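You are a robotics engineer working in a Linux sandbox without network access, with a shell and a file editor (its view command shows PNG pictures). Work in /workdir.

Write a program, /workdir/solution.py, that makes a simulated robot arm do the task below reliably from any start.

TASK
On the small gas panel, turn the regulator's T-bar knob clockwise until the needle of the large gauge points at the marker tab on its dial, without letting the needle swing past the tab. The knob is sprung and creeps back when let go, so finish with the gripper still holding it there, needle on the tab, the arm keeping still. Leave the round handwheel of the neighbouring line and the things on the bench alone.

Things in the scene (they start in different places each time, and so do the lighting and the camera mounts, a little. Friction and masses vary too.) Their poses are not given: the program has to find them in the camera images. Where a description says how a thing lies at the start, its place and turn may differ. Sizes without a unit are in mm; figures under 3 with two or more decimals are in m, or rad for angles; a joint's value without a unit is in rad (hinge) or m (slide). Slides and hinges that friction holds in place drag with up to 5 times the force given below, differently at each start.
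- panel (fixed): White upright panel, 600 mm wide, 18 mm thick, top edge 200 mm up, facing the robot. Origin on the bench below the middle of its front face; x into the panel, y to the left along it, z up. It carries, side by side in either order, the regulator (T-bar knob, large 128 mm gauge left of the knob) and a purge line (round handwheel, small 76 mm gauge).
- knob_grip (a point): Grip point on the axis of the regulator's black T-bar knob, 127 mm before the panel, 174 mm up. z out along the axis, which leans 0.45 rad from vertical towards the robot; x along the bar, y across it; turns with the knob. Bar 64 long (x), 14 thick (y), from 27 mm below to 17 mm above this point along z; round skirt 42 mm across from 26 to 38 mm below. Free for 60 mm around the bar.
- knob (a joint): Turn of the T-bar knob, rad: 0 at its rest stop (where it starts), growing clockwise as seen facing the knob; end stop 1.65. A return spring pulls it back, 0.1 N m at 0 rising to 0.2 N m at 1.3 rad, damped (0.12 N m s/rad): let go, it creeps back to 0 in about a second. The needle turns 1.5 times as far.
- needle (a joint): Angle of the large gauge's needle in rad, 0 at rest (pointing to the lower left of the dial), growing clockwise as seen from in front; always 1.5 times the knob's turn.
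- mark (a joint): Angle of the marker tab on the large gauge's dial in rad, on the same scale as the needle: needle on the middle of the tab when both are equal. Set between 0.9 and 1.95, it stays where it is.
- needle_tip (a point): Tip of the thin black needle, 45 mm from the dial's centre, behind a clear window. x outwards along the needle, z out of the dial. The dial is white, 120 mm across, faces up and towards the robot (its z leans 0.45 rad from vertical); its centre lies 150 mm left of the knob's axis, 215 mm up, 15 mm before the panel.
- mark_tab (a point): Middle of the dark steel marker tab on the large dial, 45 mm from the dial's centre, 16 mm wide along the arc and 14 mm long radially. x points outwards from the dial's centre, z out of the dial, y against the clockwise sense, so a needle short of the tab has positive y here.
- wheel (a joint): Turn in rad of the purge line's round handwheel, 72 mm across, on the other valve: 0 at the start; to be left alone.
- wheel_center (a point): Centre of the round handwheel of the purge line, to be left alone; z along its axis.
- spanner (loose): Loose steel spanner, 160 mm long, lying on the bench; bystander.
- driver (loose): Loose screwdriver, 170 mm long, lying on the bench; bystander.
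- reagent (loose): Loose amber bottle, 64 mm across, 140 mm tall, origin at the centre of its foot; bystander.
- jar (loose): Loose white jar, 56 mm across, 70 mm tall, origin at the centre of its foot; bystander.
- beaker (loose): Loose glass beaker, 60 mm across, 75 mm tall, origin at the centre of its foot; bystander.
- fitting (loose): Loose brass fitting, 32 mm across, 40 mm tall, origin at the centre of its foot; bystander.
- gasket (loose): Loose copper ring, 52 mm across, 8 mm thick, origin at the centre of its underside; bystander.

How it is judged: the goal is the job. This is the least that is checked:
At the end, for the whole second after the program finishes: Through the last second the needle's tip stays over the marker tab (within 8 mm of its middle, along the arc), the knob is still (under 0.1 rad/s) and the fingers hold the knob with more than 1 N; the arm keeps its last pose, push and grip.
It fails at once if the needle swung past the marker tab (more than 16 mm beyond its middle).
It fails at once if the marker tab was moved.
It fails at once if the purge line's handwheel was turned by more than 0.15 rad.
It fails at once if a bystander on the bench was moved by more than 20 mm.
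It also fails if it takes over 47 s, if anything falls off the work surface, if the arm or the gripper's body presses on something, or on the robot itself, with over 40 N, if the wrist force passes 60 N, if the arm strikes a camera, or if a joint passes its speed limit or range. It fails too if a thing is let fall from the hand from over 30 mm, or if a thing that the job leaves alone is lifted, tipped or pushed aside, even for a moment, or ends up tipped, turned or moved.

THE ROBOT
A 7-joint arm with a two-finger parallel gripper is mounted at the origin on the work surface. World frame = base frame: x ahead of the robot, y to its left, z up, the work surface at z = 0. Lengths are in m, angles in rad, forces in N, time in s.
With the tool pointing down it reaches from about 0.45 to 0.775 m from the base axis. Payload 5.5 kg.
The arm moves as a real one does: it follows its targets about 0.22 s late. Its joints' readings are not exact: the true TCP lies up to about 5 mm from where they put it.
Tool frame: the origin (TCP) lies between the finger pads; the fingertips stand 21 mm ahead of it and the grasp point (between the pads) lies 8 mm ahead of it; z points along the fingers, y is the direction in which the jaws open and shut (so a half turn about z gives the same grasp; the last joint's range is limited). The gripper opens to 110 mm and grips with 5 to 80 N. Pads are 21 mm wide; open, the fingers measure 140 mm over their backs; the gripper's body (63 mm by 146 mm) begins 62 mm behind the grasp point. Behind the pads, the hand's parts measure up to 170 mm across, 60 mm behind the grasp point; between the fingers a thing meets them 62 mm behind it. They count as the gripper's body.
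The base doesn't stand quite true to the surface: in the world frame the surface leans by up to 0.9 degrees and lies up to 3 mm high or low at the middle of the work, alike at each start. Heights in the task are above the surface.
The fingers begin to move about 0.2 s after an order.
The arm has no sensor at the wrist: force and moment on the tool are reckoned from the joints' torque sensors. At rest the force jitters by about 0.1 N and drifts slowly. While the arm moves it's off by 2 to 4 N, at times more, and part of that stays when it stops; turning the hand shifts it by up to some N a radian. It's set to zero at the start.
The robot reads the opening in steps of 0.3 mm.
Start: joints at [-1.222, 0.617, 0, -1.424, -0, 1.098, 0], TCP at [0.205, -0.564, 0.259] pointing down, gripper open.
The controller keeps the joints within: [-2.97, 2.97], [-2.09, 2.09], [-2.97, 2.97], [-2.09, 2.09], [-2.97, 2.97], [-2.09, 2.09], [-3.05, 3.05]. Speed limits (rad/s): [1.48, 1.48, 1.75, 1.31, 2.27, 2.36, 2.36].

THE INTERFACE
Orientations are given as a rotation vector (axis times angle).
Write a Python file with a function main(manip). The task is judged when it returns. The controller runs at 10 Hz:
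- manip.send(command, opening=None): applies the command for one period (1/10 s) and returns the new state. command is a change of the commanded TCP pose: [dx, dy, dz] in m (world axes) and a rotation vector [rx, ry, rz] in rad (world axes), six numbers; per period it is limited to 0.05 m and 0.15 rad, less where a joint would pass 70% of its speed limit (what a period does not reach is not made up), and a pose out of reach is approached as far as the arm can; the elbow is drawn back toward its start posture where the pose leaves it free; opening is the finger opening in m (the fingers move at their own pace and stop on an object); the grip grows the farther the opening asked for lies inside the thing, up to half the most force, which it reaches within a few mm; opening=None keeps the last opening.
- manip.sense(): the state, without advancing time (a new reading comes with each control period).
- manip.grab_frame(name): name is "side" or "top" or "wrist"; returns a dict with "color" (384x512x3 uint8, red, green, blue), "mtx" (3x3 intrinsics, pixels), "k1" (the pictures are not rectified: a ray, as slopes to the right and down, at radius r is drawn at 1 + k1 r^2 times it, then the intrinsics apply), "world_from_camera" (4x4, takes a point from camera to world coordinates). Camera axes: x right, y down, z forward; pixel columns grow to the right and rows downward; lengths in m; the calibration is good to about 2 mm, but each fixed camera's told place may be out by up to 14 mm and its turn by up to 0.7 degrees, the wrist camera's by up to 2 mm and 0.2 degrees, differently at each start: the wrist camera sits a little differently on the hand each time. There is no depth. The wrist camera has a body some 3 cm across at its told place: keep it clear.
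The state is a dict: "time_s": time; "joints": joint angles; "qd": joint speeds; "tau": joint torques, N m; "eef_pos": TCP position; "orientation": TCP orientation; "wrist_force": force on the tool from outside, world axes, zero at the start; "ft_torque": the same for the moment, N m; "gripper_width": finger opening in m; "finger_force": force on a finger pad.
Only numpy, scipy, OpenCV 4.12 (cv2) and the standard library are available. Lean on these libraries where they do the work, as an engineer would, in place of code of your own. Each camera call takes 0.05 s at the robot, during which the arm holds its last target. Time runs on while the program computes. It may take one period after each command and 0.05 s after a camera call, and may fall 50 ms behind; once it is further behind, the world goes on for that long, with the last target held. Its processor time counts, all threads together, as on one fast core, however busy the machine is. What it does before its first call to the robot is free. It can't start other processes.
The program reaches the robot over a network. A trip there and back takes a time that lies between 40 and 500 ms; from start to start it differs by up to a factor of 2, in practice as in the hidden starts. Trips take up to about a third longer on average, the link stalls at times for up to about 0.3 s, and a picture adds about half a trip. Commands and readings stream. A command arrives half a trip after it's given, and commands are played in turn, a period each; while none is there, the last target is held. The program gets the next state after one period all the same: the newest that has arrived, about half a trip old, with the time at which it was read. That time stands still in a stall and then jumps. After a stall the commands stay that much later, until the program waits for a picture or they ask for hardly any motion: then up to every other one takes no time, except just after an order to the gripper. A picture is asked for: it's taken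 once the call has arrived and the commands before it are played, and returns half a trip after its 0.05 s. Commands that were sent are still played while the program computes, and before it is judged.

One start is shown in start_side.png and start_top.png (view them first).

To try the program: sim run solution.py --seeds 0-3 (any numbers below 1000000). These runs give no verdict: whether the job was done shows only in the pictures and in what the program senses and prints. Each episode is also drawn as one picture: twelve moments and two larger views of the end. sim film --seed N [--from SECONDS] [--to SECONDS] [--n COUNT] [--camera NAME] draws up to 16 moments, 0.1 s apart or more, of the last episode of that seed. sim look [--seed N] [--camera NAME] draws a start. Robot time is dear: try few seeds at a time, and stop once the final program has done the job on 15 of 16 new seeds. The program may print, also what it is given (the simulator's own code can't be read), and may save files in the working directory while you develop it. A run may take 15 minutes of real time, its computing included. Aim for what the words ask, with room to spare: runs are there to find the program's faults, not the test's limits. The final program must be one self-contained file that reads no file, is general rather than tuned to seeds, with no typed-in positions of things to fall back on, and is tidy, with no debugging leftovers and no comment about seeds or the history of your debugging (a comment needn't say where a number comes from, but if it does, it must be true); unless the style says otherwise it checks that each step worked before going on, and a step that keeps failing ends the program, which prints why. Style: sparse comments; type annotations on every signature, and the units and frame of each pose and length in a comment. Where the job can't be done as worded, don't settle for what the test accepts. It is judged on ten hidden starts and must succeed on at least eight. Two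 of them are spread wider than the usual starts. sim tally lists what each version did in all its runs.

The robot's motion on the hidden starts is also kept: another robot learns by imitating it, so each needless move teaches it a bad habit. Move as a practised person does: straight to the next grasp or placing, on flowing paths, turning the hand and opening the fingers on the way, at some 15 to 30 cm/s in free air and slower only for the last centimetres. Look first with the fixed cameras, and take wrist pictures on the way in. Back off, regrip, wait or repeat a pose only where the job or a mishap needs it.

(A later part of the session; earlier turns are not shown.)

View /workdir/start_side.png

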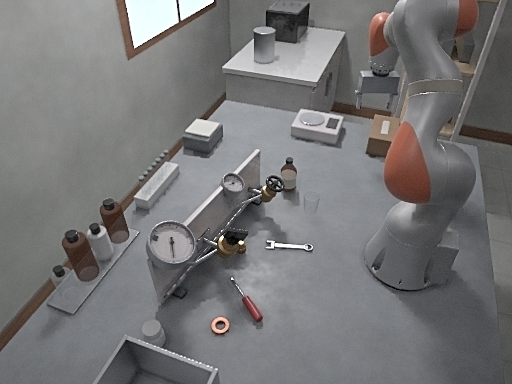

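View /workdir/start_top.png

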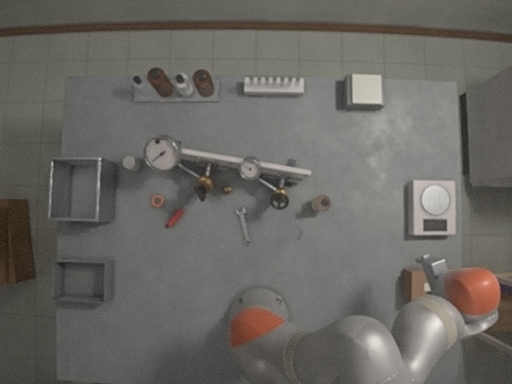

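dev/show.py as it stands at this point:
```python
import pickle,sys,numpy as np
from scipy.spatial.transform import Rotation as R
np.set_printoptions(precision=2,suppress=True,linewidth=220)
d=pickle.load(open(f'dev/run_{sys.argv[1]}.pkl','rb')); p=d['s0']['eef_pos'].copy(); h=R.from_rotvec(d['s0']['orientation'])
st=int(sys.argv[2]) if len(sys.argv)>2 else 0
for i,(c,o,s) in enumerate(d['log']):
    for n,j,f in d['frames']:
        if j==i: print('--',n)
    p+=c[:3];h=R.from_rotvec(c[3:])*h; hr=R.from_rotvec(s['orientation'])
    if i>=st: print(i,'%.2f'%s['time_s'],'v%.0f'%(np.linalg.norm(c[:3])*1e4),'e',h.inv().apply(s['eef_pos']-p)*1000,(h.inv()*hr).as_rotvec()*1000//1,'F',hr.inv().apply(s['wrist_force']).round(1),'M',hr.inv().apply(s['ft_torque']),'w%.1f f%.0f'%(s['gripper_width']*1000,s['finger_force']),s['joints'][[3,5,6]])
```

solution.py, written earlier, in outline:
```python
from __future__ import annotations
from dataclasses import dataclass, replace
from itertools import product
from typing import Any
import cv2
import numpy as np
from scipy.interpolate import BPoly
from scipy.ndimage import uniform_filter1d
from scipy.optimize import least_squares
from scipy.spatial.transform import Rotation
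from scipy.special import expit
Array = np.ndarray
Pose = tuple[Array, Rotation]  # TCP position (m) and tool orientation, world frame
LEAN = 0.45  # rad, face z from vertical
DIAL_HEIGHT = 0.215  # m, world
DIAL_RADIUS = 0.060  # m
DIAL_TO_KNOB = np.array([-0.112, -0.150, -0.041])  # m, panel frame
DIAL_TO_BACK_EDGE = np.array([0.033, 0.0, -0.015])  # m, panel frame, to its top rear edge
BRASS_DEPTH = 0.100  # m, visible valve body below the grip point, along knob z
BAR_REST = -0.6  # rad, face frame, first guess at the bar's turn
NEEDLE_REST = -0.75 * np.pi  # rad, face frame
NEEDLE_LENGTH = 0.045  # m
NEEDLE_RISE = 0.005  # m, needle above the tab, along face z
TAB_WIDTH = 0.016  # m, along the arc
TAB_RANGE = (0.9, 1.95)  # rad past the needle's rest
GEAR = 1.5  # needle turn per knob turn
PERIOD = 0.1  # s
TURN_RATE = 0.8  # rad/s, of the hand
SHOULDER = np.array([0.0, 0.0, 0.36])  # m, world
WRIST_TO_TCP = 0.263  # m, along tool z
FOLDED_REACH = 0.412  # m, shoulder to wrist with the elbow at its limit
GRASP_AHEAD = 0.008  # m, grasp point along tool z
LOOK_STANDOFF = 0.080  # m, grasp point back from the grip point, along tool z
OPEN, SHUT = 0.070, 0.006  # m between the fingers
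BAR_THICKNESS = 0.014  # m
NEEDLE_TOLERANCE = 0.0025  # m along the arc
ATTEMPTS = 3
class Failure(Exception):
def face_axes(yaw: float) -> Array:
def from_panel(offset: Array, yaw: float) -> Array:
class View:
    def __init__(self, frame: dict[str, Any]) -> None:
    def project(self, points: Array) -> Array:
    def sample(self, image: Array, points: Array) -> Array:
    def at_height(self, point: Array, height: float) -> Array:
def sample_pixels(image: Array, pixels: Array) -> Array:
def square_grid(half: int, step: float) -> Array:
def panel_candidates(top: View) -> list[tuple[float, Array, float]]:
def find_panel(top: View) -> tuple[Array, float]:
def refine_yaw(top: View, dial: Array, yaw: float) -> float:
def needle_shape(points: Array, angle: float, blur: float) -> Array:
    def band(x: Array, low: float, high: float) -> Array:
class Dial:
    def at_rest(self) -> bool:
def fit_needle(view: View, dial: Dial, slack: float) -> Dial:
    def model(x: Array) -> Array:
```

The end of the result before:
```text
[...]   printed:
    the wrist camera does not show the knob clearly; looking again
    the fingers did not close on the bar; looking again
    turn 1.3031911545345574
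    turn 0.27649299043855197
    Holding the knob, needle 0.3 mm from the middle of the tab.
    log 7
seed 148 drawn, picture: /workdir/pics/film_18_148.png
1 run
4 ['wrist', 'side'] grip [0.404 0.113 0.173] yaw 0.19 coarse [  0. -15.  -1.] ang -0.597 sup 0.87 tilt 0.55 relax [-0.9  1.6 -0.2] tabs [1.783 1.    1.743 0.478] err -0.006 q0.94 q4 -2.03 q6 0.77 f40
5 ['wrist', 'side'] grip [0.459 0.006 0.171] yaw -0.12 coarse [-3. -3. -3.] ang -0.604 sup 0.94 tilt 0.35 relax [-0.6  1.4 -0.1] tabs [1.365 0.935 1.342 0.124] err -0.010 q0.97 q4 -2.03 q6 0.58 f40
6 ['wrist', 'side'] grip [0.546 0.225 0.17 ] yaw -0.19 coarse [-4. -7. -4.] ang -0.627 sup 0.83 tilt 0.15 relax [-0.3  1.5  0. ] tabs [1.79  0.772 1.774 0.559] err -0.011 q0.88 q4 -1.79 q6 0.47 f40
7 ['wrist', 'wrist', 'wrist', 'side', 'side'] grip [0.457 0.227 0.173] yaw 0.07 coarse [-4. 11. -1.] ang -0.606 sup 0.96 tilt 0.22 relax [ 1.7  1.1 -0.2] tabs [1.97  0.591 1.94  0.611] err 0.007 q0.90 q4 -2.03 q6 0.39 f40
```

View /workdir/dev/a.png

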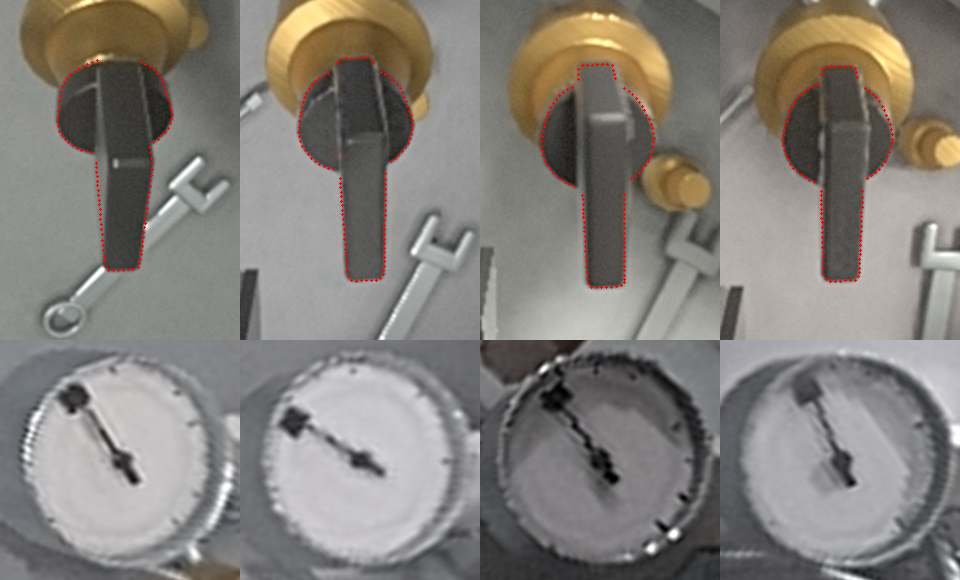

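```bash
cd /workdir; cat > dev/t10.py <<'E'
import pickle,sys,glob; sys.path.insert(0,'.')
from solution import *
np.set_printoptions(precision=3,suppress=True,linewidth=200)
ref=pickle.load(open('dev/probe_3.pkl','rb'))['top']; R=[]
for k in range(3,171,2):
    v=View(dict(ref,color=cv2.imread(f'pics/look_{k}.png')[...,::-1])); c,y=find_panel(v); g=c+from_panel(DIAL_TO_KNOB,y)
    left=c[1]>.15; o=g+from_panel([.127,-.12 if left else .19,0],y); R.append([left,*o[:2],y,*g[:2]])
R=np.array(R)
for l in (0,1): S=R[R[:,0]==l]; print(l,len(S),np.percentile(S,[0,10,50,90,100],axis=0)[:,1:].T)
rng=np.random.default_rng(0)
for w in (1,1.3,1.6):
    T=[]
    for i in range(500):
        yaw=rng.uniform(-.2,.2)*w; g=np.array([.645+rng.uniform(-.085,.085)*w,rng.uniform(-.09,.09)*w,.172])+from_panel([-.127,rng.choice([.12,-.19]),0],yaw)
        try: T.append(choose_tilt(Knob(g,face_axes(yaw),-.6),rng.uniform(.6,1.3)))
        except Failure: T.append(9)
    T=np.array(T); print(w,(T>1).mean(),(T>.6).mean())
E
OMP_NUM_THREADS=1 python3 dev/t10.py; sim film --seed 142 --from 3.5 --to 9.5 --n 12 --camera side
```

```text
0 34 [[ 0.545  0.561  0.627  0.697  0.734]
 [-0.125 -0.088  0.011  0.117  0.184]
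 [-0.18  -0.137 -0.007  0.097  0.17 ]
 [ 0.405  0.437  0.496  0.573  0.641]
 [-0.322 -0.27  -0.164 -0.066 -0.016]]
1 50 [[ 0.527  0.553  0.632  0.687  0.716]
 [-0.115 -0.079  0.011  0.106  0.137]
 [-0.18  -0.155 -0.01   0.202  0.23 ]
 [ 0.379  0.427  0.503  0.563  0.607]
 [-0.008  0.042  0.125  0.222  0.256]]
1 0.0 0.0
1.3 0.0 0.02
1.6 0.006 0.062
picture: /workdir/pics/part_0_142.png
```

View /workdir/pics/part_0_142.png

```bash
cd /workdir; cat solution.py; python3 -m pyflakes solution.py 2>&1 | head; python3 dev/show.py 5 20 | cut -c1-40,95-200
```

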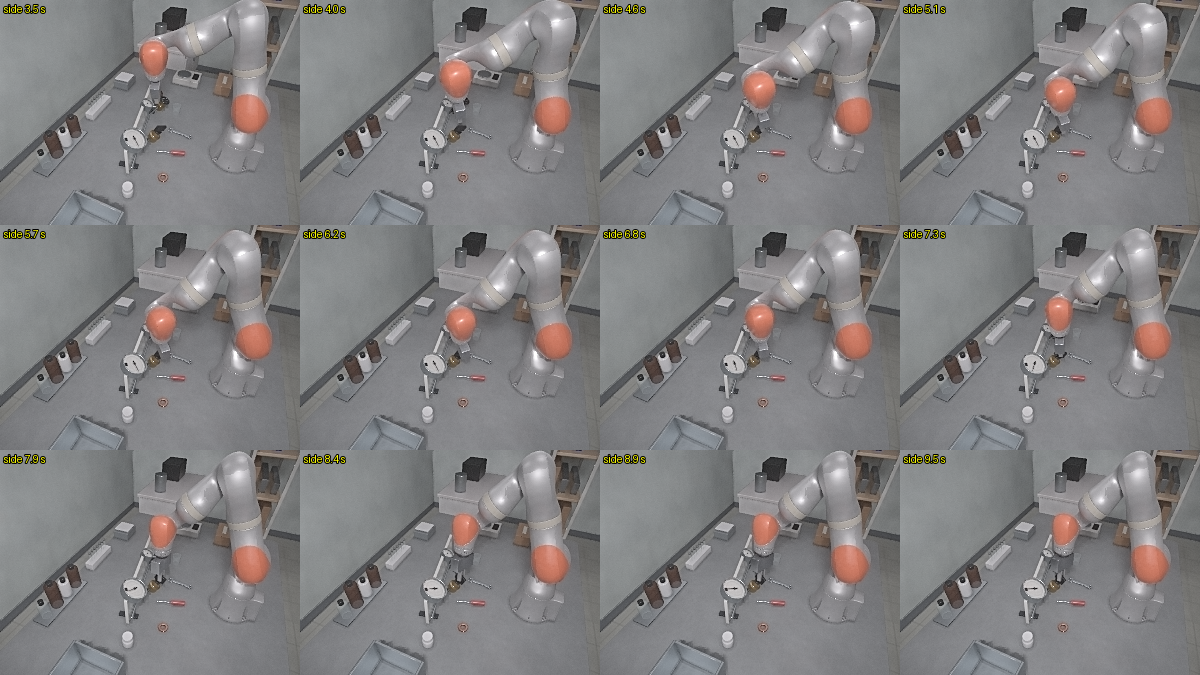

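```text
"""Turn the regulator's T-bar until the large gauge's needle is on the tab, and hold it there.

Lengths are in m, angles in rad, forces in N, times in s. Frames:
  world  the robot's base frame
  panel  x into the panel, y to its left, z up; turned by `yaw` about world z
  face   x right, y up the slope, z out, shared by the dial and the knob's axis
  knob   origin at the grip point, x along the bar, y across it, z out along the axis
  tool   origin at the TCP, y along the jaws' travel, z along the fingers
Angles on the face count clockwise from its y axis.
"""
from __future__ import annotations

from dataclasses import dataclass, replace
from itertools import product
from typing import Any

import cv2
import numpy as np
from scipy.interpolate import BPoly
from scipy.ndimage import uniform_filter1d
from scipy.optimize import least_squares
from scipy.spatial.transform import Rotation
from scipy.special import expit

cv2.setNumThreads(1)
Array = np.ndarray
Pose = tuple[Array, Rotation]  # TCP position (m) and tool orientation, world frame

LEAN = 0.45  # rad, face z from vertical
DIAL_HEIGHT = 0.215  # m, world
DIAL_RADIUS = 0.060  # m
DIAL_TO_KNOB = np.array([-0.112, -0.150, -0.041])  # m, panel frame
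DIAL_TO_BACK_EDGE = np.array([0.033, 0.0, -0.015])  # m, panel frame, to its top rear edge
BRASS_DEPTH = 0.100  # m, visible valve body below the grip point, along knob z
BAR_REST = -0.6  # rad, face frame, first guess at the bar's turn
NEEDLE_REST = -0.75 * np.pi  # rad, face frame
NEEDLE_LENGTH = 0.045  # m
NEEDLE_RISE = 0.005  # m, needle above the tab, along face z
TAB_WIDTH = 0.016  # m, along the arc
TAB_RANGE = (0.9, 1.95)  # rad past the needle's rest
GEAR = 1.5  # needle turn per knob turn

PERIOD = 0.1  # s
TURN_RATE = 0.8  # rad/s, of the hand
SHOULDER = np.array([0.0, 0.0, 0.36])  # m, world
WRIST_TO_TCP = 0.263  # m, along tool z
FOLDED_REACH = 0.412  # m, shoulder to wrist with the elbow at its limit
GRASP_AHEAD = 0.008  # m, grasp point along tool z
LOOK_STANDOFF = 0.080  # m, grasp point back from the grip point, along tool z
OPEN, SHUT = 0.070, 0.006  # m between the fingers
BAR_THICKNESS = 0.014  # m
NEEDLE_TOLERANCE = 0.0025  # m along the arc
ATTEMPTS = 3


class Failure(Exception):
    """A step that cannot be completed."""


def face_axes(yaw: float) -> Array:
    """Face axes as columns, world frame."""
    c, s = np.cos(LEAN), np.sin(LEAN)
    return Rotation.from_euler("z", yaw).as_matrix() @ np.array([[0, c, -s], [-1, 0, 0], [0, s, c]])


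def from_panel(offset: Array, yaw: float) -> Array:
    """Offsets (m) from the panel frame to the world frame."""
    return Rotation.from_euler("z", yaw).apply(offset)


class View:
    """One camera picture with its calibration."""

    def __init__(self, frame: dict[str, Any]) -> None:
        self.rgb = frame["color"].astype(np.float32)
        self.gray = cv2.cvtColor(self.rgb, cv2.COLOR_RGB2GRAY)
        self.mtx, self.k1 = np.asarray(frame["mtx"]), float(frame["k1"])
        pose = np.asarray(frame["world_from_camera"])
        self.axes, self.origin = pose[:3, :3], pose[:3, 3]  # world frame, m

    def project(self, points: Array) -> Array:
        """World points (m) to pixels."""
        local = (points - self.origin) @ self.axes
        slope = local[..., :2] / local[..., 2:]
        slope = slope * (1 + self.k1 * (slope**2).sum(-1, keepdims=True))
        return slope * np.diag(self.mtx)[:2] + self.mtx[:2, 2]

    def sample(self, image: Array, points: Array) -> Array:
        """Values of `image` where world points (m) are drawn."""
        return sample_pixels(image, self.project(points))

    def at_height(self, point: Array, height: float) -> Array:
        """Slide a world point (m) along its line of sight to a world height (m)."""
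        ray = point - self.origin
        return self.origin + ray * (height - self.origin[2]) / ray[2]


def sample_pixels(image: Array, pixels: Array) -> Array:
    grid = pixels.astype(np.float32).reshape(-1, pixels.shape[-2], 2)
    values = cv2.remap(image, grid, None, cv2.INTER_LINEAR, borderMode=cv2.BORDER_REPLICATE)
    return values.reshape(pixels.shape[:-1])


def square_grid(half: int, step: float) -> Array:
    """Grid of (x, y), x growing with the column and y with the row, in the unit of `step`."""
    ticks = np.arange(-half, half + 1) * step
    return np.stack(np.meshgrid(ticks, ticks), -1)


# ---------------------------------------------------------------- panel and dial


def panel_candidates(top: View) -> list[tuple[float, Array, float]]:
    """Score, dial centre (m, world) and yaw of all that looks like the resting needle with brass beside it."""
    step, half = 0.003, 11  # m, cells
    xs, ys = np.meshgrid(np.arange(0.3, 1.05, step), np.arange(-0.7, 0.7, step))  # m, world
    plane = np.stack([xs, ys, np.full_like(xs, DIAL_HEIGHT)], -1)
    overhead = top.sample(top.gray, plane)
    matches = []
    for yaw in np.linspace(-0.45, 0.45, 7):
        patch = square_grid(half, step) @ np.linalg.inv(face_axes(yaw)[:2, :2]).T  # m, face frame
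        template = (1 - needle_shape(patch, NEEDLE_REST, 0.0016)).astype(np.float32)
        matches.append(cv2.matchTemplate(overhead, template, cv2.TM_CCOEFF_NORMED))
    match = np.max(matches, axis=0)
    peaks = np.argwhere((match == cv2.dilate(match, np.ones((21, 21)))) & (match > 0.5))

    brass = (top.rgb[..., 1] - top.rgb[..., 2]) / (top.gray + 20)
    brass = cv2.GaussianBlur(brass - np.median(brass[::4, ::4]), (0, 0), 4)
    yaws = np.arange(-0.6, 0.6, 0.02)
    to_valve = np.array([from_panel(DIAL_TO_KNOB, y) - BRASS_DEPTH * face_axes(y)[:, 2] for y in yaws])  # m, world
    candidates = []
    for row, col in peaks:
        centre = plane[row + half, col + half]
        valve = top.sample(brass, centre + to_valve)
        candidates.append((match[row, col] * np.clip(0.5 + valve.max() / 0.16, 0.5, 1), centre, yaws[valve.argmax()]))
    return sorted(candidates, key=lambda candidate: -candidate[0])


def find_panel(top: View) -> tuple[Array, float]:
    """Dial centre (m, world) and panel yaw."""
    for _, centre, yaw in panel_candidates(top)[:5]:
        yaw = refine_yaw(top, centre, yaw)
        if find_dial("top", top, centre, yaw, 0.02).at_rest():
            return centre, yaw
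    raise Failure("the large gauge is not to be seen from above")


def refine_yaw(top: View, dial: Array, yaw: float) -> float:
    """Panel yaw from its bright top edge, which runs behind the dial (m, world)."""
    across, along = np.meshgrid(np.arange(-0.024, 0.025, 0.002), np.arange(-0.6, 0.35, 0.008))  # m, panel
    strip = DIAL_TO_BACK_EDGE + np.stack([across, along, np.zeros_like(along)], -1)
    strip = strip[np.abs(along[:, 0]) > DIAL_RADIUS + 0.01]
    yaws = yaw + np.arange(-0.2, 0.2, 0.005)
    scores = []
    for turn in Rotation.from_euler("z", yaws).as_matrix():
        level = np.log(top.sample(top.gray, dial + strip @ turn.T) + 10)
        scores.append(np.clip(level[:, :-4] - level[:, 4:], -0.5, 0.5).mean(0).max())
    return float(yaws[np.argmax(scores)])


def needle_shape(points: Array, angle: float, blur: float) -> Array:
    """Cover of face points (m, from the hub) by the needle; `blur` in m."""
    along = points @ [np.sin(angle), np.cos(angle)]
    across = points @ [np.cos(angle), -np.sin(angle)]

    def band(x: Array, low: float, high: float) -> Array:
        return expit((x - low) / blur) - expit((x - high) / blur)

    shaft = band(along, 0.005, NEEDLE_LENGTH) * band(across, -0.0012, 0.0012)
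    hub = band(along, -0.005, 0.005) * band(across, -0.005, 0.005)
    tail = band(along, -0.017, -0.005) * band(across, -0.003, 0.003)
    return shaft + hub + tail


@dataclass
class Dial:
    """The dial as one fixed camera sees it."""

    camera: str
    hub: Array  # m, world frame according to that camera
    axes: Array  # face axes, world frame
    needle: float  # rad, face frame
    quality: float  # correlation of the needle's model with the picture

    def at_rest(self) -> bool:
        return self.quality > 0.7 and abs(self.needle - NEEDLE_REST) < 0.2


def fit_needle(view: View, dial: Dial, slack: float) -> Dial:
    """Refine the hub and the needle's angle; `slack` (m) is how far the hub is expected to be out."""
    points = square_grid(24, 0.0015).reshape(-1, 2)  # m, face frame
    points = points[np.linalg.norm(points, axis=1) < 0.035]
    seen = view.sample(view.gray, dial.hub + points @ dial.axes[:, :2].T)
    shading = np.column_stack([np.ones(len(points)), points, points**2, points.prod(1)])
    shading = np.linalg.qr(shading)[0]
    dark = shading @ (shading.T @ seen) - seen
    dark = dark / (np.linalg.norm(dark) + 1e-6)

    def model(x: Array) -> Array:
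        shape = needle_shape(points - x[:2], x[2], 0.0012)
        shape = shape - shading @ (shading.T @ shape)
        return shape / np.linalg.norm(shape)

    start = max((np.array([0, 0, dial.needle + a]) for a in np.arange(-1.5, 0.7, 0.1)), key=lambda x: model(x) @ dark)
    x = least_squares(lambda x: np.append(model(x) - dark, 0.03 * x[:2] / slack), start,
                      x_scale=[0.001, 0.001, 0.05], ftol=1e-4, max_nfev=15).x
    return replace(dial, hub=dial.hub + dial.axes[:, :2] @ x[:2], needle=float(x[2]), quality=float(model(x) @ dark))


def find_dial(camera: str, view: View, centre: Array, yaw: float, reach: float) -> Dial:
    """The resting needle within `reach` (m) of `centre` (m, world)."""
    step, half = 0.002, 17  # m, cells
    axes = face_axes(yaw)
    patch = square_grid(half, step)
    search = square_grid(half + round(reach / step), step)
    plane = centre + NEEDLE_RISE * axes[:, 2] + search @ axes[:, :2].T
    template = (1 - needle_shape(patch, NEEDLE_REST, 0.0012)).astype(np.float32)
    mask = (np.linalg.norm(patch, axis=-1) <= half * step).astype(np.float32)
    match = cv2.matchTemplate(view.sample(view.gray, plane), template, cv2.TM_CCOEFF_NORMED, mask=mask)
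    col, row = cv2.minMaxLoc(np.nan_to_num(match, posinf=0.0))[3]
    return fit_needle(view, Dial(camera, plane[row + half, col + half], axes, NEEDLE_REST, 0.0), 0.005)


def find_tab(view: View, dial: Dial) -> tuple[float, float]:
    """The tab's angle (rad, face frame) and its contrast with the dial beside it."""
    step = 0.01  # rad
    angles = NEEDLE_REST + np.arange(TAB_RANGE[0] - 0.5, TAB_RANGE[1] + 0.5, step)
    radii = np.arange(0.039, 0.0475, 0.001)  # m; the bezel may hide the tab's outer part
    ring = radii[:, None, None] * np.column_stack([np.sin(angles), np.cos(angles)])
    floor = dial.hub - NEEDLE_RISE * dial.axes[:, 2]
    level = np.log(view.sample(view.gray, floor + ring @ dial.axes[:, :2].T).mean(0) + 10)
    width = round(TAB_WIDTH / radii.mean() / step) | 1
    inside, beside = uniform_filter1d(level, width), uniform_filter1d(level, 13)
    gap = width // 2 + 10
    left, right, inside = beside[:-2 * gap], beside[2 * gap:], inside[gap:-gap]
    contrast = (left + right) / 2 - inside - 0.25 * np.abs(left - right)
    best = int(np.argmax(contrast))
    near = slice(max(best - 8, 0), best + 9)
    weight = np.maximum(contrast[near] - 0.7 * contrast[best], 0) + 1e-9
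    return float(np.average(angles[gap:-gap][near], weights=weight)), float(contrast[best])


@dataclass
class Scene:
    grip: Array  # m, world, the knob's grip point
    yaw: float  # rad, of the panel
    tab: float  # rad, face frame
    dials: list[Dial]  # the one to read first comes first


def survey(top: View, side: View) -> Scene:
    """Place the knob and read the tab with the fixed cameras."""
    centre, yaw = find_panel(top)
    sightings = [(side, find_dial("side", side, centre, yaw, 0.07)), (top, find_dial("top", top, centre, yaw, 0.02))]
    sightings = [(v, d) for v, d in sightings if d.at_rest()]
    angles, contrasts = np.array([find_tab(v, d) for v, d in sightings]).T
    if contrasts.max() < 0.06:
        raise Failure("the marker tab is not to be seen")
    agree = np.abs(angles - angles[contrasts.argmax()]) < 0.12
    tab = np.average(angles, weights=agree * np.clip(contrasts, 0, 0.3) ** 2)
    rise = NEEDLE_RISE * face_axes(yaw)[:, 2]
    centres = [v.at_height(d.hub, DIAL_HEIGHT + rise[2]) - rise for v, d in sightings]
    centre = np.average(centres, axis=0, weights=[2 if d.camera == "top" else 1 for _, d in sightings])
    return Scene(centre + from_panel(DIAL_TO_KNOB, yaw), yaw, float(tab), [d for _, d in sightings])


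# ---------------------------------------------------------------- knob


def knob_parts() -> list[Array]:
    """Point clouds (m, knob frame) whose convex hulls are the bar and the skirt as they are seen."""
    rounding = 0.002  # m
    ball = np.array([p for p in product((-1, 0, 1), repeat=3) if any(p)], float)
    ball *= rounding / np.linalg.norm(ball, axis=1, keepdims=True)
    corners = np.array(list(product((-1, 1), repeat=3))) * (np.array([0.0304, 0.006, 0.022]) - rounding)
    bar = (corners[:, None] + ball).reshape(-1, 3) + [0, 0, -0.005]
    turns = np.linspace(0, 2 * np.pi, 40, endpoint=False)
    skirt = np.array([[r * np.cos(a), r * np.sin(a), z] for a in turns for r, z in ((0.02, -0.026), (0.0187, -0.038))])
    return [bar, skirt]


KNOB_PARTS = knob_parts()


@dataclass
class Knob:
    grip: Array  # m, world
    axes: Array  # face axes, world frame
    angle: float  # rad, face frame, of the bar

    def to_world(self, points: Array) -> Array:
        """Points (m) from the knob frame to the world frame."""
        s, c = np.sin(self.angle), np.cos(self.angle)
        return self.grip + points @ (self.axes @ np.array([[s, -c, 0], [c, s, 0], [0, 0, 1]])).T

    def tool_pose(self, tilt: float, turn: float = 0.0, standoff: float = 0.0) -> Pose:
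        """Grasp leaning by `tilt` towards upright in the bar's plane, `standoff` (m) back along tool z."""
        straight = Rotation.from_matrix(self.axes @ np.array([[0, -1, 0], [-1, 0, 0], [0, 0, -1]]))
        hand = straight * Rotation.from_euler("ZY", [self.angle + turn, tilt])
        return self.grip - hand.apply([0, 0, GRASP_AHEAD + standoff]), hand


def knob_outline(view: View, knob: Knob) -> tuple[Array, Array]:
    """Points (m, knob frame) on the knob's silhouette and their outward normals in the picture."""
    pixels = [view.project(knob.to_world(part)).astype(np.float32) for part in KNOB_PARTS]
    hulls = [cv2.convexHull(p, returnPoints=False)[:, 0] for p in pixels]
    points, normals = [], []
    for this, other in ((0, 1), (1, 0)):
        loop = np.append(hulls[this], hulls[this][0])
        sides = np.diff(pixels[this][loop], axis=0)
        lengths = np.linalg.norm(sides, axis=1)
        run = np.append(0, np.cumsum(lengths))
        for at in np.arange(1.0, run[-1], 2.5):
            i = np.searchsorted(run, at) - 1
            share = (at - run[i]) / lengths[i]
            pixel = pixels[this][loop[i]] + share * sides[i]
            if cv2.pointPolygonTest(pixels[other][hulls[other]], tuple(map(float, pixel)), True) < -2:
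                points.append([1 - share, share] @ KNOB_PARTS[this][loop[i:i + 2]])
< truncated lines 319-336 >
...                  for (u, v), n in zip(pixels[::2], normals[::2].astype(np.float32)))
        _, peak, _, place = cv2.minMaxLoc(score)
        if peak > best[0]:
            best = (peak, angle, 2.0 * (np.array(place) - reach))
    _, angle, shift = best
    depth = (knob.grip - view.origin) @ view.axes[:, 2]
    grip = knob.grip + view.axes[:, :2] @ shift * depth / view.mtx[0, 0]
    return replace(knob, grip=view.at_height(grip, knob.grip[2]), angle=float(angle))


def fit_knob(view: View, guess: Knob) -> tuple[Knob, float]:
    """The knob in a wrist picture, and the share of its outline that lies on edges."""
    level = np.log(view.rgb[..., 0] + 25)  # brass is brightest in red
    knob = locate_outline(view, level, guess)
    level = cv2.GaussianBlur(level, (0, 0), 0.7)

    def posed(x: Array) -> Knob:
        """Grip point (m, world), bar angle and the axis's lean about face x and y (rad)."""
        return Knob(x[:3], guess.axes @ cv2.Rodrigues(np.append(x[4:], 0.0))[0], float(x[3]))

    expected = np.append(guess.grip, [guess.angle, 0, 0])
    spread = np.array([0.05, 0.05, 0.002, 0.01, 0.004, 0.008])  # each costs as much as a miss of one pixel
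    x = np.append(knob.grip, [knob.angle, 0, 0])
    support = 0.0
    for reach in (6.0, 4.0, 2.5, 2.0):  # pixels
        points, normals = knob_outline(view, knob)
        pixels = view.project(knob.to_world(points))
        offsets = np.arange(-reach - 0.75, reach + 0.8, 0.25)
        profile = sample_pixels(level, pixels[:, None] + offsets[:, None] * normals[:, None])
        rise = profile[:, 6:] - profile[:, :-6]
        edges = pixels + offsets[3:-3][rise.argmax(1), None] * normals
        weight = np.sqrt(np.clip(rise.max(1) / 0.15, 0, 1))

        def misses(x: Array) -> Array:
            moved = view.project(posed(x).to_world(points))
            return np.concatenate([weight * ((moved - edges) * normals).sum(1), (x - expected) / spread])

        fit = least_squares(misses, x, loss="soft_l1", f_scale=reach / 4, x_scale=spread, ftol=1e-4, max_nfev=10)
        x, knob = fit.x, posed(fit.x)
        support = float(np.mean((weight > 0.55) & (np.abs(fit.fun[:len(weight)]) < 1.2 * weight)))
    return knob, support


# ---------------------------------------------------------------- arm


def progress(cruise: float, ramps: tuple[float, float]) -> Array:
    """Share done after each period, of a move that takes `cruise` s at full speed, with smooth `ramps` (s)."""
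    count = int(np.ceil((cruise + sum(ramps) / 2) / PERIOD))
    times = (np.arange(count) + 0.5) * PERIOD
    speed = np.sin(np.pi / 2 * np.clip(np.minimum(times / ramps[0], times[::-1] / ramps[1]), 0, 1)) ** 2
    return np.cumsum(speed) / speed.sum()


def bezier(controls: list[Array]) -> Array:
    """Dense points of a Bezier curve, in the frame and units of its control points."""
    return BPoly(np.array(controls)[:, None], [0, 1])(np.linspace(0, 1, 120))


def blend(start: Rotation, end: Rotation, share: float) -> Rotation:
    return (end * start.inv()) ** share * start


def choose_tilt(knob: Knob, turn: float) -> float:
    """Least tilt (rad) that keeps the wrist bent and the elbow off its limit up to the end of `turn`."""
    reach = 0.0  # m
    for tilt in np.arange(0.15, 0.71, 0.025):
        poses = [knob.tool_pose(tilt, 0, LOOK_STANDOFF), knob.tool_pose(tilt), knob.tool_pose(tilt, turn)]
        reach = min(np.linalg.norm(tcp - hand.apply([0, 0, WRIST_TO_TCP]) - SHOULDER) for tcp, hand in poses)
        if reach > FOLDED_REACH + 0.02:
            break
    if reach < FOLDED_REACH:
        raise Failure("the knob is too near the base for the elbow")
    return float(tilt)


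class Arm:
    """Keeps track of the commanded TCP pose (m, world) and streams poses to the controller."""

    def __init__(self, manip: Any) -> None:
        self.manip = manip
        self.state = manip.sense()
        self.position = np.array(self.state["eef_pos"], float)
        self.hand = Rotation.from_rotvec(self.state["orientation"])

    def look(self, camera: str) -> View:
        return View(self.manip.grab_frame(camera))

    def step(self, pose: Pose, opening: float | None = None) -> None:
        position, hand = pose
        command = np.append(position - self.position, (hand * self.hand.inv()).as_rotvec())
        self.state = self.manip.send(command, opening=opening)
        self.position, self.hand = position, hand

    def hold(self, opening: float | None = None) -> None:
        self.step((self.position, self.hand), opening)

    def follow(self, path: Array, hand: Rotation, speed: float, ramps: tuple[float, float],
               push_limit: float = np.inf) -> bool:
        """Run open-handed along a dense path (m, world) at up to `speed` (m/s), turning to `hand`.

        Stops and returns False if the force on the tool changes by more than `push_limit` (N).
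        """
        run = np.append(0, np.cumsum(np.linalg.norm(np.diff(path, axis=0), axis=1)))  # m
        start, force = self.hand, np.array(self.state["wrist_force"])
        cruise = max(run[-1] / speed, (hand * start.inv()).magnitude() / TURN_RATE)  # s
        for share in progress(cruise, ramps):
            position = np.array([np.interp(share * run[-1], run, axis) for axis in path.T])
            self.step((position, blend(start, hand, share)), OPEN)
            if np.linalg.norm(self.state["wrist_force"] - force) > push_limit:
                return False
        return True

    def swing_to(self, pose: Pose) -> None:
        """Arc round the base, over the panel's fittings, and curve into a pose along its tool z."""
        above = pose[0] - pose[1].apply([0, 0, 0.09])  # m, world
        start, above, end = (np.array([np.hypot(x, y), np.arctan2(y, x), z])  # m, rad, m about world z
                             for x, y, z in (self.position, above, pose[0]))
        radius, bearing, height = bezier([start, (start + above) / 2, above, end]).T
        path = np.column_stack([radius * np.cos(bearing), radius * np.sin(bearing), height])
        self.follow(path, pose[1], 0.29, (0.5, 0.5))

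    def reach_to(self, pose: Pose) -> bool:
        """Curve into a nearby pose along its tool z; False if the hand meets something."""
        via = pose[0] - pose[1].apply([0, 0, 0.6 * np.linalg.norm(pose[0] - self.position)])  # m, world
        return self.follow(bezier([self.position, via, pose[0]]), pose[1], 0.16, (0.2, 0.5), push_limit=15.0)

    def line_to(self, pose: Pose) -> None:
        self.follow(bezier([self.position, pose[0]]), pose[1], 0.16, (0.3, 0.3))

    def lag(self) -> float:
        """Angle (rad) by which the hand trails its command."""
        return float((Rotation.from_rotvec(self.state["orientation"]) * self.hand.inv()).magnitude())


class Grasp:
    """The hand on the knob.

    The arm is stiff, so a millimetre's error in the knob's place makes tens of newtons. While the
    fingers touch, the grip point is therefore drawn towards where the knob holds the hand.
    """

    def __init__(self, arm: Arm, knob: Knob, tilt: float) -> None:
        self.arm, self.knob, self.tilt = arm, knob, tilt
        self.turned = 0.0  # rad, clockwise

    def holding(self) -> bool:
        state = self.arm.state
        return abs(state["gripper_width"] - BAR_THICKNESS) < 0.003 and state["finger_force"] > 15

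    def comply(self, opening: float | None = None) -> float:
        """One period at the present turn; returns how far (m) the knob deflects the hand."""
        state = self.arm.state
        held_at = state["eef_pos"] + Rotation.from_rotvec(state["orientation"]).apply([0, 0, GRASP_AHEAD])  # m, world
        deflection = held_at - self.knob.grip
        if state["finger_force"] > 1:
            self.knob = replace(self.knob, grip=self.knob.grip + 0.4 * deflection)
        self.arm.step(self.knob.tool_pose(self.tilt, self.turned), opening)
        return float(np.linalg.norm(deflection))

    def close(self) -> bool:
        """Close, slowing down towards the bar so that the arm has settled when the pads touch."""
        for gap in (0.030, 0.016, 0.008, 0.003, 0.0, -0.002, -0.004):  # m
            self.comply(BAR_THICKNESS + gap)
        for _ in range(15):
            if self.comply(SHUT) < 0.0007 and self.holding():
                return True
        return False

    def turn_by(self, angle: float) -> None:
        """Turn clockwise (rad) about the knob's axis and let the arm come to rest."""
        start = self.turned
        for share in progress(abs(angle) / TURN_RATE, (0.4, 0.6)):
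            self.turned = start + share * angle
            if self.comply() > 0.004:
                raise Failure("the knob does not turn about the axis that was seen")
            if not self.holding():
                raise Failure("the bar slipped from the fingers")
        for period in range(20):
            self.comply()
            if period >= 2 and self.arm.lag() < 0.008:
                break


# ---------------------------------------------------------------- task


def grasp_knob(arm: Arm, guess: Knob, turn: float) -> Grasp:
    """Come in from the start, place the knob with the wrist camera and grip it, ready for `turn` (rad)."""
    tilt = choose_tilt(guess, turn)
    arm.swing_to(guess.tool_pose(tilt, 0, LOOK_STANDOFF))
    trouble = ""
    for attempt in range(ATTEMPTS):
        if attempt:
            print(f"{trouble}; looking again")
            arm.line_to(guess.tool_pose(tilt, 0, LOOK_STANDOFF + 0.02 * attempt))
        knob, support = fit_knob(arm.look("wrist"), guess)
        if support < 0.55 or abs(knob.grip[2] - guess.grip[2]) > 0.015:
            trouble = "the wrist camera does not show the knob clearly"
            continue
        tilt = choose_tilt(knob, turn)
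        grasp = Grasp(arm, knob, tilt)
        if not arm.reach_to(knob.tool_pose(tilt)):
            trouble = "the hand met something on its way to the bar"
        elif grasp.close():
            return grasp
        else:
            trouble = "the fingers did not close on the bar"
            for _ in range(4):
                arm.hold(OPEN)
    raise Failure(trouble)


def needle_shortfall(arm: Arm, scene: Scene) -> float:
    """How far (rad) the needle stands short of the tab."""
    for dial in scene.dials * 2:
        seen = fit_needle(arm.look(dial.camera), replace(dial, needle=scene.tab), 0.001)
        if seen.quality > 0.7:
            return scene.tab - seen.needle
    raise Failure("the needle cannot be read while the knob is held")


def set_needle(arm: Arm) -> float:
    """Do the job; returns the needle's last distance (m along the arc) short of the tab's middle."""
    scene = survey(arm.look("top"), arm.look("side"))
    shortfall = scene.tab - NEEDLE_REST  # rad
    grasp = grasp_knob(arm, Knob(scene.grip, face_axes(scene.yaw), BAR_REST), shortfall / GEAR)
    for _ in range(ATTEMPTS + 1):
        grasp.turn_by(shortfall / GEAR)
        shortfall = needle_shortfall(arm, scene)
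        if abs(shortfall) * NEEDLE_LENGTH < NEEDLE_TOLERANCE:
            return shortfall * NEEDLE_LENGTH
        if abs(shortfall) > 0.5:
            raise Failure("the needle does not follow the hand")
    raise Failure(f"the needle stays {shortfall * NEEDLE_LENGTH * 1000:.1f} mm short of the tab")


def main(manip: Any) -> None:
    try:
        shortfall = set_needle(Arm(manip))
    except Failure as failure:
        print(f"Stopped: {failure}.")
    else:
        print(f"Holding the knob, needle {abs(shortfall) * 1000:.1f} mm from the middle of the tab.")
-- top
-- side
20 2.68 v287 e [  18.78 -111.02   26.97].15] w70.1 f0 [-1.74  0.99 -0.01]
21 2.78 v287 e [  19.59 -110.96   26.48].17] w70.1 f0 [-1.76  0.98 -0.01]
22 2.87 v287 e [  21.74 -115.47   26.51]] w70.1 f0 [-1.77  0.98 -0.  ]
23 2.95 v287 e [  23.9  -120.13   25.51]] w70.1 f0 [-1.79  0.98  0.  ]
24 3.08 v287 e [  21.49 -111.78   19.28]] w70.1 f0 [-1.81  0.98  0.01]
25 3.15 v279 e [  24.79 -120.3    13.17]] w70.1 f0 [-1.83  0.98  0.01]
26 3.28 v224 e [  20.06 -103.34   -4.29].3 ] w70.1 f0 [-1.85  0.98  0.03]
27 3.38 v142 e [ 16.03 -84.12 -20.43] [-] w70.1 f0 [-1.87  0.97  0.04]
28 3.48 v59 e [  9.84 -57.85 -27.3 ] [-1 w70.1 f0 [-1.9   0.96  0.05]
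29 3.58 v7 e [  4.89 -34.52 -24.32] [-12w70.1 f0 [-1.92  0.94  0.07]
-- wrist
30 3.92 v22 e [-0.09 -2.66 -5.51] [-1.   f0 [-1.97  0.87  0.07]
31 4.10 v129 e [ -2.     0.08 -15.79] [41 f0 [-1.97  0.86  0.07]
32 4.18 v151 e [ -3.53   0.97 -30.38] [81 f0 [-1.97  0.86  0.07]
33 4.31 v151 e [ -4.59   1.62 -44.88] [170.1 f0 [-1.97  0.86  0.07]
34 4.41 v147 e [ -5.06   1.88 -57.14] [170.1 f0 [-1.98  0.85  0.07]
35 4.50 v120 e [ -4.66   1.8  -62.81] [170.1 f0 [-1.98  0.83  0.07]
36 4.59 v75 e [ -3.82   1.39 -60.78] [180.1 f0 [-1.99  0.81  0.07]
37 4.71 v31 e [ -2.57   0.75 -48.93] [14 f0 [-2.    0.77  0.07]
38 4.76 v4 e [ -2.1    0.5  -42.46] [13..1 f0 [-2.01  0.75  0.07]
39 4.90 v0 e [ -1.05   0.05 -24.15] [7. [-2.02  0.7   0.07]
40 5.00 v0 e [ -0.58  -0.03 -14.04] [4. [-2.02  0.67  0.07]
41 5.10 v0 e [-0.27 -0.02 -7.29] [2. 1. .03  0.65  0.07]
42 5.20 v0 e [-0.1   0.02 -3.48] [0. 0. .03  0.64  0.07]
43 5.31 v0 e [-0.04  0.02 -1.51] [0. 0. .03  0.64  0.07]
44 5.35 v0 e [-0.03  0.02 -1.08] [0. 0. .03  0.64  0.07]
45 5.51 v0 e [-0.01  0.01 -0.3 ] [0. 0. .03  0.63  0.07]
46 5.60 v0 e [-0.   -0.   -0.14] [0. 0. .03  0.63  0.07]
47 5.71 v0 e [-0.01  0.02 -0.06] [ 0.  0[-2.03  0.63  0.07]
48 5.81 v0 e [-0.01  0.45 -0.04] [-1.  0f40 [-2.03  0.63  0.07]
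49 5.91 v2 e [-0.01  0.29 -0.03] [ 0.  0f40 [-2.03  0.63  0.07]
50 6.01 v1 e [-0.    0.24 -0.02] [  8.  .9 f40 [-2.03  0.63  0.07]
51 6.08 v1 e [ 0.01  0.31 -0.01] [ 26.  .9 f40 [-2.03  0.63  0.07]
52 6.20 v2 e [0.04 0.47 0.01] [  51.    .9 f40 [-2.03  0.63  0.07]
53 6.28 v2 e [0.09 0.64 0.03] [  76.    .9 f40 [-2.03  0.63  0.07]
54 6.41 v2 e [0.16 0.82 0.04] [  96.    .9 f40 [-2.03  0.63  0.07]
55 6.51 v2 e [0.19 0.96 0.05] [ 110.    .9 f40 [-2.03  0.63  0.08]
56 6.61 v2 e [0.19 1.05 0.07] [ 119.   -.9 f40 [-2.02  0.63  0.09]
57 6.71 v2 e [0.21 1.09 0.08] [ 123.   -.9 f40 [-2.02  0.63  0.11]
58 6.81 v2 e [0.23 1.11 0.08] [ 124.   -.9 f40 [-2.02  0.63  0.12]
59 6.91 v2 e [0.24 1.14 0.08] [ 125.   -.9 f40 [-2.01  0.63  0.14]
60 6.96 v1 e [0.27 1.2  0.09] [ 138.   -.9 f40 [-2.01  0.63  0.15]
61 7.11 v1 e [0.24 1.15 0.07] [ 121.   -.9 f40 [-2.01  0.62  0.18]
62 7.21 v1 e [0.22 1.09 0.06] [ 112.   -.9 f40 [-2.01  0.61  0.2 ]
63 7.31 v0 e [0.18 0.97 0.05] [  95.   -.9 f40 [-2.01  0.61  0.22]
64 7.37 v1 e [0.14 0.85 0.03] [  84.   -.9 f40 [-2.02  0.6   0.23]
65 7.51 v1 e [ 0.08  0.64 -0.  ] [  51. w13.9 f40 [-2.02  0.59  0.25]
66 7.60 v1 e [ 0.03  0.47 -0.02] [ 33.  .9 f40 [-2.02  0.59  0.26]
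67 7.61 v1 e [ 0.03  0.38 -0.01] [ 32.  .9 f40 [-2.02  0.59  0.26]
68 7.61 v1 e [ 0.02  0.33 -0.  ] [ 32.  .9 f40 [-2.02  0.59  0.26]
69 7.91 v0 e [-0.02  0.22 -0.04] [  3.  .9 f40 [-2.03  0.58  0.28]
70 7.99 v1 e [-0.01  0.15 -0.03] [ 1. -1f40 [-2.03  0.58  0.28]
```

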